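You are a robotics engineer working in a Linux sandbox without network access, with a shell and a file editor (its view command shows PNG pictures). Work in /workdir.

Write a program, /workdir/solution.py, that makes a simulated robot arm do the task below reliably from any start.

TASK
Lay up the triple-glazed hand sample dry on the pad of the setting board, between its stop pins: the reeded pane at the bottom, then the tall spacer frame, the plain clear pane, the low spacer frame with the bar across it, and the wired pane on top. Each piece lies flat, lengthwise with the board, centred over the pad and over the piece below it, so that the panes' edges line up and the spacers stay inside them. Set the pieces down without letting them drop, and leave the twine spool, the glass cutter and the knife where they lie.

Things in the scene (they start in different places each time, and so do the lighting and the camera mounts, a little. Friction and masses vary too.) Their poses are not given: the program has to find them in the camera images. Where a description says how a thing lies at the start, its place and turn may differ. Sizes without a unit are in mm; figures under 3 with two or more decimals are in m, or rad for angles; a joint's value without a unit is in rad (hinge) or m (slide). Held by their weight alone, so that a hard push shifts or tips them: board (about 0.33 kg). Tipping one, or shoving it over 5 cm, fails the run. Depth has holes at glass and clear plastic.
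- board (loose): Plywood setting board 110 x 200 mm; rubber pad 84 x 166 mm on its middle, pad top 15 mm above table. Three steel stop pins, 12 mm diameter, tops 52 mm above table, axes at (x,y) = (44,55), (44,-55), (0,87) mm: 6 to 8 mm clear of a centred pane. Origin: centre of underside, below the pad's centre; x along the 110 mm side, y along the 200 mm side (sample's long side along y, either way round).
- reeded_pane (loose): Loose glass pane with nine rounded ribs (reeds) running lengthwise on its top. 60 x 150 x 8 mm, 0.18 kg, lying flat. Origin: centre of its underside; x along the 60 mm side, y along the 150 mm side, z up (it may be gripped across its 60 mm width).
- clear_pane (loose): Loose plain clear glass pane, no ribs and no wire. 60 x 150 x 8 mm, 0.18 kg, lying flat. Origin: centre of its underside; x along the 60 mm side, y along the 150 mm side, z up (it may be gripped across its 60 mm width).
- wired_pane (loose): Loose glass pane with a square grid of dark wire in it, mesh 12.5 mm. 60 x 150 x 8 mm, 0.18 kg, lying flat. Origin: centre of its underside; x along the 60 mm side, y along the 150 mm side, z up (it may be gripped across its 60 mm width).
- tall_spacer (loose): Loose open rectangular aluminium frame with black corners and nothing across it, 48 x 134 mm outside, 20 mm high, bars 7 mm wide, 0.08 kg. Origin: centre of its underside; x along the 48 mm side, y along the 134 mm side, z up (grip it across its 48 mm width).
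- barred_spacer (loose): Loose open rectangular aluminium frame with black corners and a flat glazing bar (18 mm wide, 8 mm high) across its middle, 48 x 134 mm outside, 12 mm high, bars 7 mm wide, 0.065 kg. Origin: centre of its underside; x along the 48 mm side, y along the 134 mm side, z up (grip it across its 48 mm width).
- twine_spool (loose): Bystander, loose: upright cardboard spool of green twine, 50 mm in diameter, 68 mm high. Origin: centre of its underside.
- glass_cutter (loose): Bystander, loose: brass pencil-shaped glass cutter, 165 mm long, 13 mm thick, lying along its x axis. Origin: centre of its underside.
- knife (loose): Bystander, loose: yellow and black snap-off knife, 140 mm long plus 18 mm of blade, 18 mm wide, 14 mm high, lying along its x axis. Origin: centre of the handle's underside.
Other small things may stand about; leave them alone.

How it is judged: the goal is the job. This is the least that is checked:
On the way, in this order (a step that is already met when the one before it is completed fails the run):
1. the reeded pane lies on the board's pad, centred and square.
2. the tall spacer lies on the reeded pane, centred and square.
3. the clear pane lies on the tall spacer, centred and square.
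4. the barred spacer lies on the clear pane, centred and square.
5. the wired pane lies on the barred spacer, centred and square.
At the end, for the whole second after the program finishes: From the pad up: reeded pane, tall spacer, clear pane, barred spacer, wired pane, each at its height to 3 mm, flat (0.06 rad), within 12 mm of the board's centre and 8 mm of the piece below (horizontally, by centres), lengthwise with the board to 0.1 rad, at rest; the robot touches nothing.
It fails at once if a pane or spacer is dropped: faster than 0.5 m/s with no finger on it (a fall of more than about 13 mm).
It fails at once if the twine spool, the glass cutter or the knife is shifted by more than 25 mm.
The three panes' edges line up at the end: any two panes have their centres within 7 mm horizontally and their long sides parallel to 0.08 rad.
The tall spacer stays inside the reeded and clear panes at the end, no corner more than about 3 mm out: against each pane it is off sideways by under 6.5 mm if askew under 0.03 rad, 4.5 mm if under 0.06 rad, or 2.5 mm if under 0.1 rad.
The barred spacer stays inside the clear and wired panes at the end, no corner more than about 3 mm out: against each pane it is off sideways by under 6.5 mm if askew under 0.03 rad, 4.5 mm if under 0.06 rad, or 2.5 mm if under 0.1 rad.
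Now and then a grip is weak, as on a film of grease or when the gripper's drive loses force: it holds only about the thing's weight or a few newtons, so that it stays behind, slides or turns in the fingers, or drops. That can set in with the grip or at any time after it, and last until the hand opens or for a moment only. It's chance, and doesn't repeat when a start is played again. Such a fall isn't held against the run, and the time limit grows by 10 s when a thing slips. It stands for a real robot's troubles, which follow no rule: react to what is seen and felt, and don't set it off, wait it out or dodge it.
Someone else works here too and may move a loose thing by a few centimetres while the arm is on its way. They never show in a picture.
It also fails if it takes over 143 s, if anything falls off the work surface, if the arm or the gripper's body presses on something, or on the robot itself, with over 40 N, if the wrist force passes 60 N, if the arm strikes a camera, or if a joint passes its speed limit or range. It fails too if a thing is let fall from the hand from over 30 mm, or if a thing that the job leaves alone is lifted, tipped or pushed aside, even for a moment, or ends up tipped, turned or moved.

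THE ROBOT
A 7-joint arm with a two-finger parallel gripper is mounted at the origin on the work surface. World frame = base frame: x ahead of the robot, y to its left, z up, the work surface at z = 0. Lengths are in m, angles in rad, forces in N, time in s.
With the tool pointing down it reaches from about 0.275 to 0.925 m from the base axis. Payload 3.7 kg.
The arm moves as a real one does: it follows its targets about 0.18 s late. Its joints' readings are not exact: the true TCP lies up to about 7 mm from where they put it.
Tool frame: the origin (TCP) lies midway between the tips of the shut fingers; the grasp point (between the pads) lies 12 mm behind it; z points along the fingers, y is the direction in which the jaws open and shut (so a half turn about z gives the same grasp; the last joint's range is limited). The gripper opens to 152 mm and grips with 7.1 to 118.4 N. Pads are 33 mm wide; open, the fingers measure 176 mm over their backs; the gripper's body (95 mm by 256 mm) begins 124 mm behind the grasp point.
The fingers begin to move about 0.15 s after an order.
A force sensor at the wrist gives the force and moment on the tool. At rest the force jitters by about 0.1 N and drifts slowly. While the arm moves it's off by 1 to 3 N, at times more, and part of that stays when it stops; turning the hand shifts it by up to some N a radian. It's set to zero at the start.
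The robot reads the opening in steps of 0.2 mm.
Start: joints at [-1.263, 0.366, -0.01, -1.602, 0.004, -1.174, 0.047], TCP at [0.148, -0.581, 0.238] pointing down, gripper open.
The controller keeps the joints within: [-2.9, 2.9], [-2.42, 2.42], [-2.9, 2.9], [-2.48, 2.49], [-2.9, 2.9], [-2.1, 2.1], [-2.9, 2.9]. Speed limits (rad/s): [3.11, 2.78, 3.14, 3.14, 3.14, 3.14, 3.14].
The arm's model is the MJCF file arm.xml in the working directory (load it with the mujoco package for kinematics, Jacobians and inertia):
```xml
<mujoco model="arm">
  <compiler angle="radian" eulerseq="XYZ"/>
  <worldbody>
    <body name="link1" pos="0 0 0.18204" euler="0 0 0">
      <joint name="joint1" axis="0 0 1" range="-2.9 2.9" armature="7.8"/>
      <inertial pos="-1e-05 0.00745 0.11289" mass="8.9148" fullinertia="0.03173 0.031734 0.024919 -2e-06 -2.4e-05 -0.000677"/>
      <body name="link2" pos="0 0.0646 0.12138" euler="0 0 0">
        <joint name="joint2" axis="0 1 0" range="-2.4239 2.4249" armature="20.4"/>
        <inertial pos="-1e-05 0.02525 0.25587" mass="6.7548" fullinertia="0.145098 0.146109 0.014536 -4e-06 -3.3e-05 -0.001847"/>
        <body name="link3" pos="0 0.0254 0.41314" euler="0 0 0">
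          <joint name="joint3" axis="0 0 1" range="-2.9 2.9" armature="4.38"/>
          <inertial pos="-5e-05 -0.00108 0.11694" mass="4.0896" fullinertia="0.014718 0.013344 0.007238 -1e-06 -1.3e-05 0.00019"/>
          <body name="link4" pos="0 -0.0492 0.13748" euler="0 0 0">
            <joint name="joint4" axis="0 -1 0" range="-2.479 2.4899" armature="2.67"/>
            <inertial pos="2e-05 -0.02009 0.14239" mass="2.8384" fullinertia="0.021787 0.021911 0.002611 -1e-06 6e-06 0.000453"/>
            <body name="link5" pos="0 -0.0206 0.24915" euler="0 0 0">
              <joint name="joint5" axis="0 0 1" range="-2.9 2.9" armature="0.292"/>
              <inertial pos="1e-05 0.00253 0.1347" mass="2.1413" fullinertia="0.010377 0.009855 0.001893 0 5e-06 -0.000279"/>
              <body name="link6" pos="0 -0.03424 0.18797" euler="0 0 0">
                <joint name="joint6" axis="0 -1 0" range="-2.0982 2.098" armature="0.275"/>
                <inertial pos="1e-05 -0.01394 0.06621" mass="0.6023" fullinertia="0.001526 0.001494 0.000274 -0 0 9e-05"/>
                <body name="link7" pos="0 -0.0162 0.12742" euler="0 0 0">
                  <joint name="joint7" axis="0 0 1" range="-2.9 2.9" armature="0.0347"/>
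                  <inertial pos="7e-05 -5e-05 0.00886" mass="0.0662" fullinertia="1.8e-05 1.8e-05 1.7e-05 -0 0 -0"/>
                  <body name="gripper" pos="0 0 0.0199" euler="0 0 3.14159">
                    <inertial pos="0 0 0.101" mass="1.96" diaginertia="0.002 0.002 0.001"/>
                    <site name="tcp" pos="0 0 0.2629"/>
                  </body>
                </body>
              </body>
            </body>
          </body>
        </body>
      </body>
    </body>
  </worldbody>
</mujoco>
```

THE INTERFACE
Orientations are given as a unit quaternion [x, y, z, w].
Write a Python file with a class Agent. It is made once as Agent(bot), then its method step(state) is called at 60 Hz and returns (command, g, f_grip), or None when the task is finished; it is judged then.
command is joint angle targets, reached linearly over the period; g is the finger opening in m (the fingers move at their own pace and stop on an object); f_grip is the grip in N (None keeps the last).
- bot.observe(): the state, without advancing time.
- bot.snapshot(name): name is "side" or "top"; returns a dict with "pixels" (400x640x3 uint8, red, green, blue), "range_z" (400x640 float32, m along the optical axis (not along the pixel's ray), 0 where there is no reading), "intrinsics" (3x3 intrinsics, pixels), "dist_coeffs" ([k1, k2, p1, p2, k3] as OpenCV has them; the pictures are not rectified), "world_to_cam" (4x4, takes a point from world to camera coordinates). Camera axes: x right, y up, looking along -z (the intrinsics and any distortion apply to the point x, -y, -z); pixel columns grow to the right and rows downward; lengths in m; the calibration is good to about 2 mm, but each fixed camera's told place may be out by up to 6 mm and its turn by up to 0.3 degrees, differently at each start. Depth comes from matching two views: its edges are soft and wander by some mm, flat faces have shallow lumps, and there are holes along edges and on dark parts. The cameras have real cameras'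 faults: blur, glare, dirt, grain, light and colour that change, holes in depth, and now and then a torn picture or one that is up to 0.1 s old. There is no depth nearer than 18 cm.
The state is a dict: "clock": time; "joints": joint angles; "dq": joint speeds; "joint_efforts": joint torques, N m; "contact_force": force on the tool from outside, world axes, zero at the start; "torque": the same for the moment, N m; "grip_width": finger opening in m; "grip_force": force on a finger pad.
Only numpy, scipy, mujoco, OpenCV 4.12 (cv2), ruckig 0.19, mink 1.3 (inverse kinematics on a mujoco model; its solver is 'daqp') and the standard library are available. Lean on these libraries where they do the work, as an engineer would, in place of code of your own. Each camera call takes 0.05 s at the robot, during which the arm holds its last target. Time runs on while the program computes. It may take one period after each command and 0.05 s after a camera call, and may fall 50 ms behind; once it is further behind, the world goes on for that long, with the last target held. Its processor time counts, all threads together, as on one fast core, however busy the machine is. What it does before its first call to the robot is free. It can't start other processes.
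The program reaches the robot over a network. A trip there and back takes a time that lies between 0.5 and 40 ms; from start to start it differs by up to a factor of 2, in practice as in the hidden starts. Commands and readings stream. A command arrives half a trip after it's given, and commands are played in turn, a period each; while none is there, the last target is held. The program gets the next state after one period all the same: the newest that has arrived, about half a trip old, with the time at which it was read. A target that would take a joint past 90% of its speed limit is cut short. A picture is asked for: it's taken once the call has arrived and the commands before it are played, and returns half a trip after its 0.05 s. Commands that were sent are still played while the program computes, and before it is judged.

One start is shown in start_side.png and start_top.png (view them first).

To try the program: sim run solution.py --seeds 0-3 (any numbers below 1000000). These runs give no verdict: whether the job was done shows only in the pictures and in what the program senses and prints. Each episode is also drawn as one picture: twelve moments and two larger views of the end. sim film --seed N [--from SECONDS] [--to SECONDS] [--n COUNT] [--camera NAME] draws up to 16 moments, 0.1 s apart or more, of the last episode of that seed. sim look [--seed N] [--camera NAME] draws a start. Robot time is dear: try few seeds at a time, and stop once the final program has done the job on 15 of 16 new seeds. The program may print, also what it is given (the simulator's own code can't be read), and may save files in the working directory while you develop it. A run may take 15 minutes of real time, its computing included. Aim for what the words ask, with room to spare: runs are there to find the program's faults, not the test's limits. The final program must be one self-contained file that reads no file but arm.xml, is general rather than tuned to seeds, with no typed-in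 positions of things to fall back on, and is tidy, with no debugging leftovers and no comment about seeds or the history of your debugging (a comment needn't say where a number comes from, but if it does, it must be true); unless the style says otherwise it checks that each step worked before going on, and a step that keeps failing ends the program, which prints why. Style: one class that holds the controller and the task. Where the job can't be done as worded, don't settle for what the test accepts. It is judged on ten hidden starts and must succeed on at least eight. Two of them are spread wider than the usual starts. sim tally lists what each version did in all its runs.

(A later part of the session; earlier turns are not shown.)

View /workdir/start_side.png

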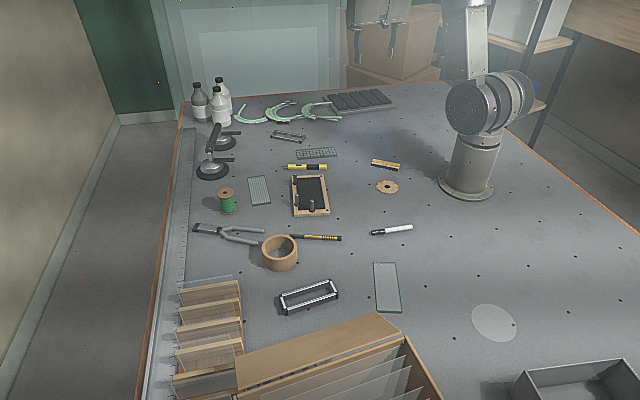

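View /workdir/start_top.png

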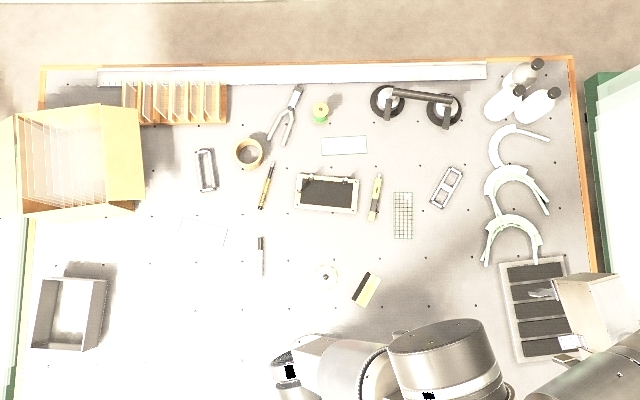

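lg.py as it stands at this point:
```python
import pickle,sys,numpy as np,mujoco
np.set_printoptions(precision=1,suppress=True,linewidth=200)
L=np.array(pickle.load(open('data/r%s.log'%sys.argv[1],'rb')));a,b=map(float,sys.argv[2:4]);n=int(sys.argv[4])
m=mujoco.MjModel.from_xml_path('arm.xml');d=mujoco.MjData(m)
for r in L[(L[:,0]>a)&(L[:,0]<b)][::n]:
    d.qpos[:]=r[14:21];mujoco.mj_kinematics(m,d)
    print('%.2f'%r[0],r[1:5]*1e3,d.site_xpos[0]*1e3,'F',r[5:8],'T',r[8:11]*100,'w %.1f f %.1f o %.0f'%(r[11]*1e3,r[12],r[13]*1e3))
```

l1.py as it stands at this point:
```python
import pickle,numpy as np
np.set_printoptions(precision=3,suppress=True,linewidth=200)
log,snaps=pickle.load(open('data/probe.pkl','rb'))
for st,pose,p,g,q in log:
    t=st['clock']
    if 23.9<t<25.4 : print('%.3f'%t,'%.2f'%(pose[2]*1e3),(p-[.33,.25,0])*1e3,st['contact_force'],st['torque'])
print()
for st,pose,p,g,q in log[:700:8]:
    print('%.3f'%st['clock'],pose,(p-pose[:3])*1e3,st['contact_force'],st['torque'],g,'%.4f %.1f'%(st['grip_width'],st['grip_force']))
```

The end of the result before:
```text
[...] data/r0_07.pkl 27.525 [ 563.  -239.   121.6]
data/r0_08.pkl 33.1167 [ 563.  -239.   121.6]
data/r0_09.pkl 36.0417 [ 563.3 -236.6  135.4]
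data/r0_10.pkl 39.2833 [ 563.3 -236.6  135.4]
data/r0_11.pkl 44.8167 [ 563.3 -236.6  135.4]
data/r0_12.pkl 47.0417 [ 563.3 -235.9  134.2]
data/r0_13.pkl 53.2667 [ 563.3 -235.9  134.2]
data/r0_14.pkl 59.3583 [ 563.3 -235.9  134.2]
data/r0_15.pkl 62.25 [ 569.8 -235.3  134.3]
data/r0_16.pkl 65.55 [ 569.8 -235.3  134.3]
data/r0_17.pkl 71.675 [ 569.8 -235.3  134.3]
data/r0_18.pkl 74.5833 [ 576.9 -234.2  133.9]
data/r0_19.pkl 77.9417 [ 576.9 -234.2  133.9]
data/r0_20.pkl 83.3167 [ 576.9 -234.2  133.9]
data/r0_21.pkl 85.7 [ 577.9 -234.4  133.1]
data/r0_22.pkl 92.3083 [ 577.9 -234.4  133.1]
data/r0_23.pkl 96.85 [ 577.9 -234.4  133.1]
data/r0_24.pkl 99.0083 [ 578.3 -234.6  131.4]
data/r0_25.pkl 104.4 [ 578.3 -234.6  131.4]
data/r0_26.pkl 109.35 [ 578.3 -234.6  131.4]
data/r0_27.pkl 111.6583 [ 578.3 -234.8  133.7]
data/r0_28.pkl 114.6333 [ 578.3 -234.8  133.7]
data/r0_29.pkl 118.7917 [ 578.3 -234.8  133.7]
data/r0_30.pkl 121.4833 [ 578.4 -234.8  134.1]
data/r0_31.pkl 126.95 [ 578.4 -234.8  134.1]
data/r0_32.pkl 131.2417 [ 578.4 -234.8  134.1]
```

```bash
cd /workdir; cat > l2.py <<'E'
import pickle,numpy as np,cv2
np.set_printoptions(precision=2,suppress=True,linewidth=200)
log,_=pickle.load(open('data/probe.pkl','rb'))
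t=np.array([l[0]['clock'] for l in log]);q=np.array([l[0]['joints'] for l in log]);c=np.array([l[4] for l in log]);tau=np.array([l[0]['joint_efforts'] for l in log]);F=np.array([l[0]['contact_force'] for l in log])
def plot(series,name,W=1800,H=250):
    im=np.full((H*len(series),W,3),255,'u1')
    for k,(x,ys,lab) in enumerate(series):
        lo=min(y.min() for y in ys);hi=max(y.max() for y in ys)
        for y,col in zip(ys,[(255,0,0),(0,0,255),(0,150,0),(0,0,0)]):
            cv2.polylines(im,[np.c_[(x-x[0])/(x[-1]-x[0])*W,k*H+H-5-(y-lo)/(hi-lo+1e-12)*(H-10)].astype('i4')],False,col,1,cv2.LINE_AA)
        cv2.putText(im,'%s [%.3g %.3g]'%(lab,lo,hi),(5,k*H+20),0,.6,0)
    cv2.imwrite(name,im)
if __name__=='__main__':
  for j in (0,1,3,5,6):
    best=[]
    for D in np.arange(.05,.25,.005):
        cd=np.interp(t-D,t,c[:,j]);v=np.gradient(cd,t);a=np.gradient(v,t);ok=(t<3.5)|((t>13.5)&(t<15.5))
        A=np.c_[a,np.tanh(v/.003)];x,*_=np.linalg.lstsq(A[ok],(q[:,j]-cd)[ok]);best.append((((q[:,j]-cd)-A@x)[ok].std()*1e3,D,*x*1e3))
    print(j,np.array(min(best)))
  s=(t>21.3)&(t<27.5)
  S=[]
  for j in (1,3,5):
    cd=np.interp(t-.19,t,c[:,j]);S.append((t[s],[c[s,j]*1e3,q[s,j]*1e3],'j%d'%(j+1)));S.append((t[s],[(q[:,j]-cd)[s]*1e3,0*t[s]],'err'))
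  plot(S,'pics/pl.png',H=200)
E
python l2.py; python lg.py 0 47.4 51.2 6
```

View /workdir/pics/pl.png

```text
0 [ 2.77  0.2   3.21 -2.69]
1 [ 4.38  0.2   3.79 -3.85]
3 [ 3.2   0.2   3.84 -2.19]
5 [ 2.35  0.19  4.   -3.21]
6 [ 9.17  0.19  2.99 -9.75]
47.52 [ 501.7  336.7   85.  1570.8] [498.6 334.   80.5] F [-0.6  0.4  0.3] T [0.7 1.4 0.2] w 65.5 f 0.0 o 66
47.62 [ 501.7  336.7   81.  1570.8] [498.5 334.1  80.5] F [-0.6  0.2  0.3] T [ 0.3  1.5 -0. ] w 65.5 f 0.0 o 66
47.72 [ 501.7  336.7   64.8 1570.8] [498.9 334.3  80.2] F [-0.9  0.3  0.8] T [-1.9  4.7 -0.5] w 66.0 f 0.0 o 66
47.82 [ 501.7  336.7   44.8 1570.8] [502.  336.7  76.7] F [-0.9 -0.6  1.8] T [-5.   8.7  0.7] w 66.0 f 0.0 o 66
47.92 [ 501.7  336.7   24.8 1570.8] [504.6 338.6  64.5] F [-0.5  1.2  1.3] T [ 4.8 -4.3 -0.2] w 66.0 f 0.0 o 66
48.02 [ 501.7  336.7    7.8 1570.8] [503.2 337.6  45.4] F [0.1 0.5 1.9] T [-2.3  5.1 -0.4] w 66.0 f 0.0 o 66
48.12 [ 501.7  336.7    3.1 1570.8] [502.6 337.1  25.7] F [-0.6 -0.9 -0.2] T [ 0.4  0.9 -0.3] w 66.0 f 0.0 o 66
48.22 [ 501.7  336.7    3.1 1570.8] [501.3 336.2   9.6] F [ 1.4  0.9 -2.2] T [ 2.3 -0.9 -0. ] w 66.0 f 0.0 o 66
48.32 [ 501.7  336.7    3.1 1570.8] [499.5 334.9   1.6] F [-0.9  0.  -1.1] T [-1.7  4.  -0.3] w 66.0 f 0.0 o 66
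48.42 [ 501.7  336.7    3.1 1570.8] [499.2 334.6  -0.1] F [-0.6  0.3  0.5] T [ 0.2  1.4 -0.6] w 66.0 f 0.0 o 66
48.52 [ 501.7  336.7    3.1 1570.8] [499.  334.5  -0.4] F [-0.4  0.5  0.4] T [-0.   1.5 -0.1] w 66.0 f 0.0 o 66
48.62 [ 501.7  336.7    2.8 1570.8] [498.7 334.3  -0.7] F [-0.7  0.1  0. ] T [0.3 1.6 0.1] w 66.0 f 0.0 o 66
48.72 [ 501.7  336.7    2.4 1570.8] [498.5 334.1  -0.8] F [-0.7  0.2  0.2] T [0.2 1.2 0.2] w 66.0 f 0.0 o 66
48.82 [ 501.7  336.7    2.  1570.8] [498.4 334.1  -0.9] F [-0.7  0.4  0.3] T [-0.1  1.4 -0.6] w 66.0 f 0.0 o 66
48.92 [ 501.7  336.7    1.6 1570.8] [498.5 334.1  -1. ] F [-0.5  0.2  0.4] T [ 0.4  1.1 -0.5] w 66.0 f 0.0 o 66
49.02 [ 501.7  336.7    1.2 1570.8] [498.5 334.2  -1.2] F [-0.4  0.2  0.4] T [1.1 0.9 0.1] w 66.0 f 0.0 o 66
49.12 [ 501.7  336.7    0.8 1570.8] [498.2 333.9  -2.3] F [-0.3 -0.   0.1] T [0.3 1.7 0.3] w 66.0 f 0.0 o 66
49.22 [ 501.7  336.7    0.4 1570.8] [498.  333.8  -3.1] F [-0.4  0.1  0.3] T [ 0.3  1.9 -0.1] w 66.0 f 0.0 o 66
49.32 [ 501.7  336.7    0.  1570.8] [498.  333.7  -3.5] F [-0.5  0.2  0.2] T [-0.1  0.8  0.7] w 66.0 f 0.0 o 66
49.42 [ 501.7  336.7   -0.4 1570.8] [498.  333.8  -3.9] F [-0.5  0.1  0.1] T [-0.  -0.1  0.4] w 66.0 f 0.0 o 66
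49.52 [ 501.7  336.7   -0.8 1570.8] [498.  333.8  -4.2] F [-0.6 -0.1  0.3] T [-0.1  0.7 -0.1] w 66.0 f 0.0 o 66
49.62 [ 501.7  336.7   -1.2 1570.8] [498.  333.8  -4.6] F [-0.9  0.1  0.9] T [3.2 2.1 0.4] w 66.0 f 0.4 o 66
49.72 [ 501.7  336.7   -0.  1570.8] [498.  333.8  -4.8] F [-1.8 -0.4  8.7] T [17.  36.7  5.2] w 66.0 f 4.2 o 66
49.82 [ 501.7  336.8    2.2 1570.8] [498.  333.8  -4.8] F [-2.  -0.3  8.6] T [17.1 35.5  4.2] w 66.0 f 4.1 o 66
49.92 [ 501.7  336.7    4.  1570.8] [498.  333.8  -4.8] F [-1.7 -0.5  8.6] T [16.8 36.2  5.2] w 66.0 f 4.1 o 66
50.02 [ 501.7  336.7    4.  1570.8] [498.  333.8  -4.8] F [-1.9 -0.4  8.5] T [17.1 36.2  4.8] w 66.0 f 4.1 o 66
50.12 [ 501.7  336.7    4.  1570.8] [498.  333.8  -4.8] F [-1.9 -0.7  8.5] T [17.1 36.5  5. ] w 66.0 f 4.1 o 66
50.22 [ 501.7  336.7    4.  1570.8] [498.  333.8  -4.8] F [-1.9 -0.4  8.6] T [17.1 36.5  5.4] w 66.0 f 4.1 o 33
50.32 [ 501.7  336.7    4.  1570.8] [498.  333.9  -4.8] F [-2.5  3.4  7. ] T [130.9  56.8   3. ] w 65.8 f 3.8 o 33
50.42 [ 501.7  336.7    4.  1570.8] [498.  334.   -4.8] F [-1.1  5.6  5.8] T [168.4   8.2  -0.4] w 50.6 f 2.7 o 33
50.52 [ 501.7  336.7    4.  1570.8] [498.1 333.8  -4.8] F [-0.1  0.8  7. ] T [ 40.6 -17.2  -1.2] w 47.8 f 24.5 o 33
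50.62 [ 501.7  336.7    6.5 1570.8] [498.1 333.8  -4.8] F [-0.2  0.8  6.9] T [ 44.3 -13.8  -2. ] w 47.8 f 24.5 o 33
50.72 [ 501.7  336.7   20.8 1570.8] [498.1 333.8  -4.7] F [-0.2  1.1  7.1] T [ 45.3 -13.   -1.5] w 47.8 f 24.5 o 33
50.82 [ 501.7  336.7   40.7 1570.8] [495.4 331.9  -3.7] F [-0.2  0.8 -2.8] T [ 3.2 -3.6 -0.4] w 47.8 f 22.0 o 33
50.92 [ 501.7  336.7   60.7 1570.8] [490.9 328.5   6.9] F [-0.7  0.  -2. ] T [-11.9  15.6  -0.4] w 47.8 f 22.0 o 33
51.02 [ 501.7  336.7   78.5 1570.8] [493.4 330.3  27.1] F [-1.   0.2  0.8] T [ 5.7 -6.5  0.6] w 47.8 f 22.0 o 33
51.12 [ 501.7  336.7   84.9 1570.8] [494.9 331.4  47.6] F [-1.2  0.4 -0.3] T [ 1.7 -1.2 -0.3] w 47.8 f 22.0 o 33
```

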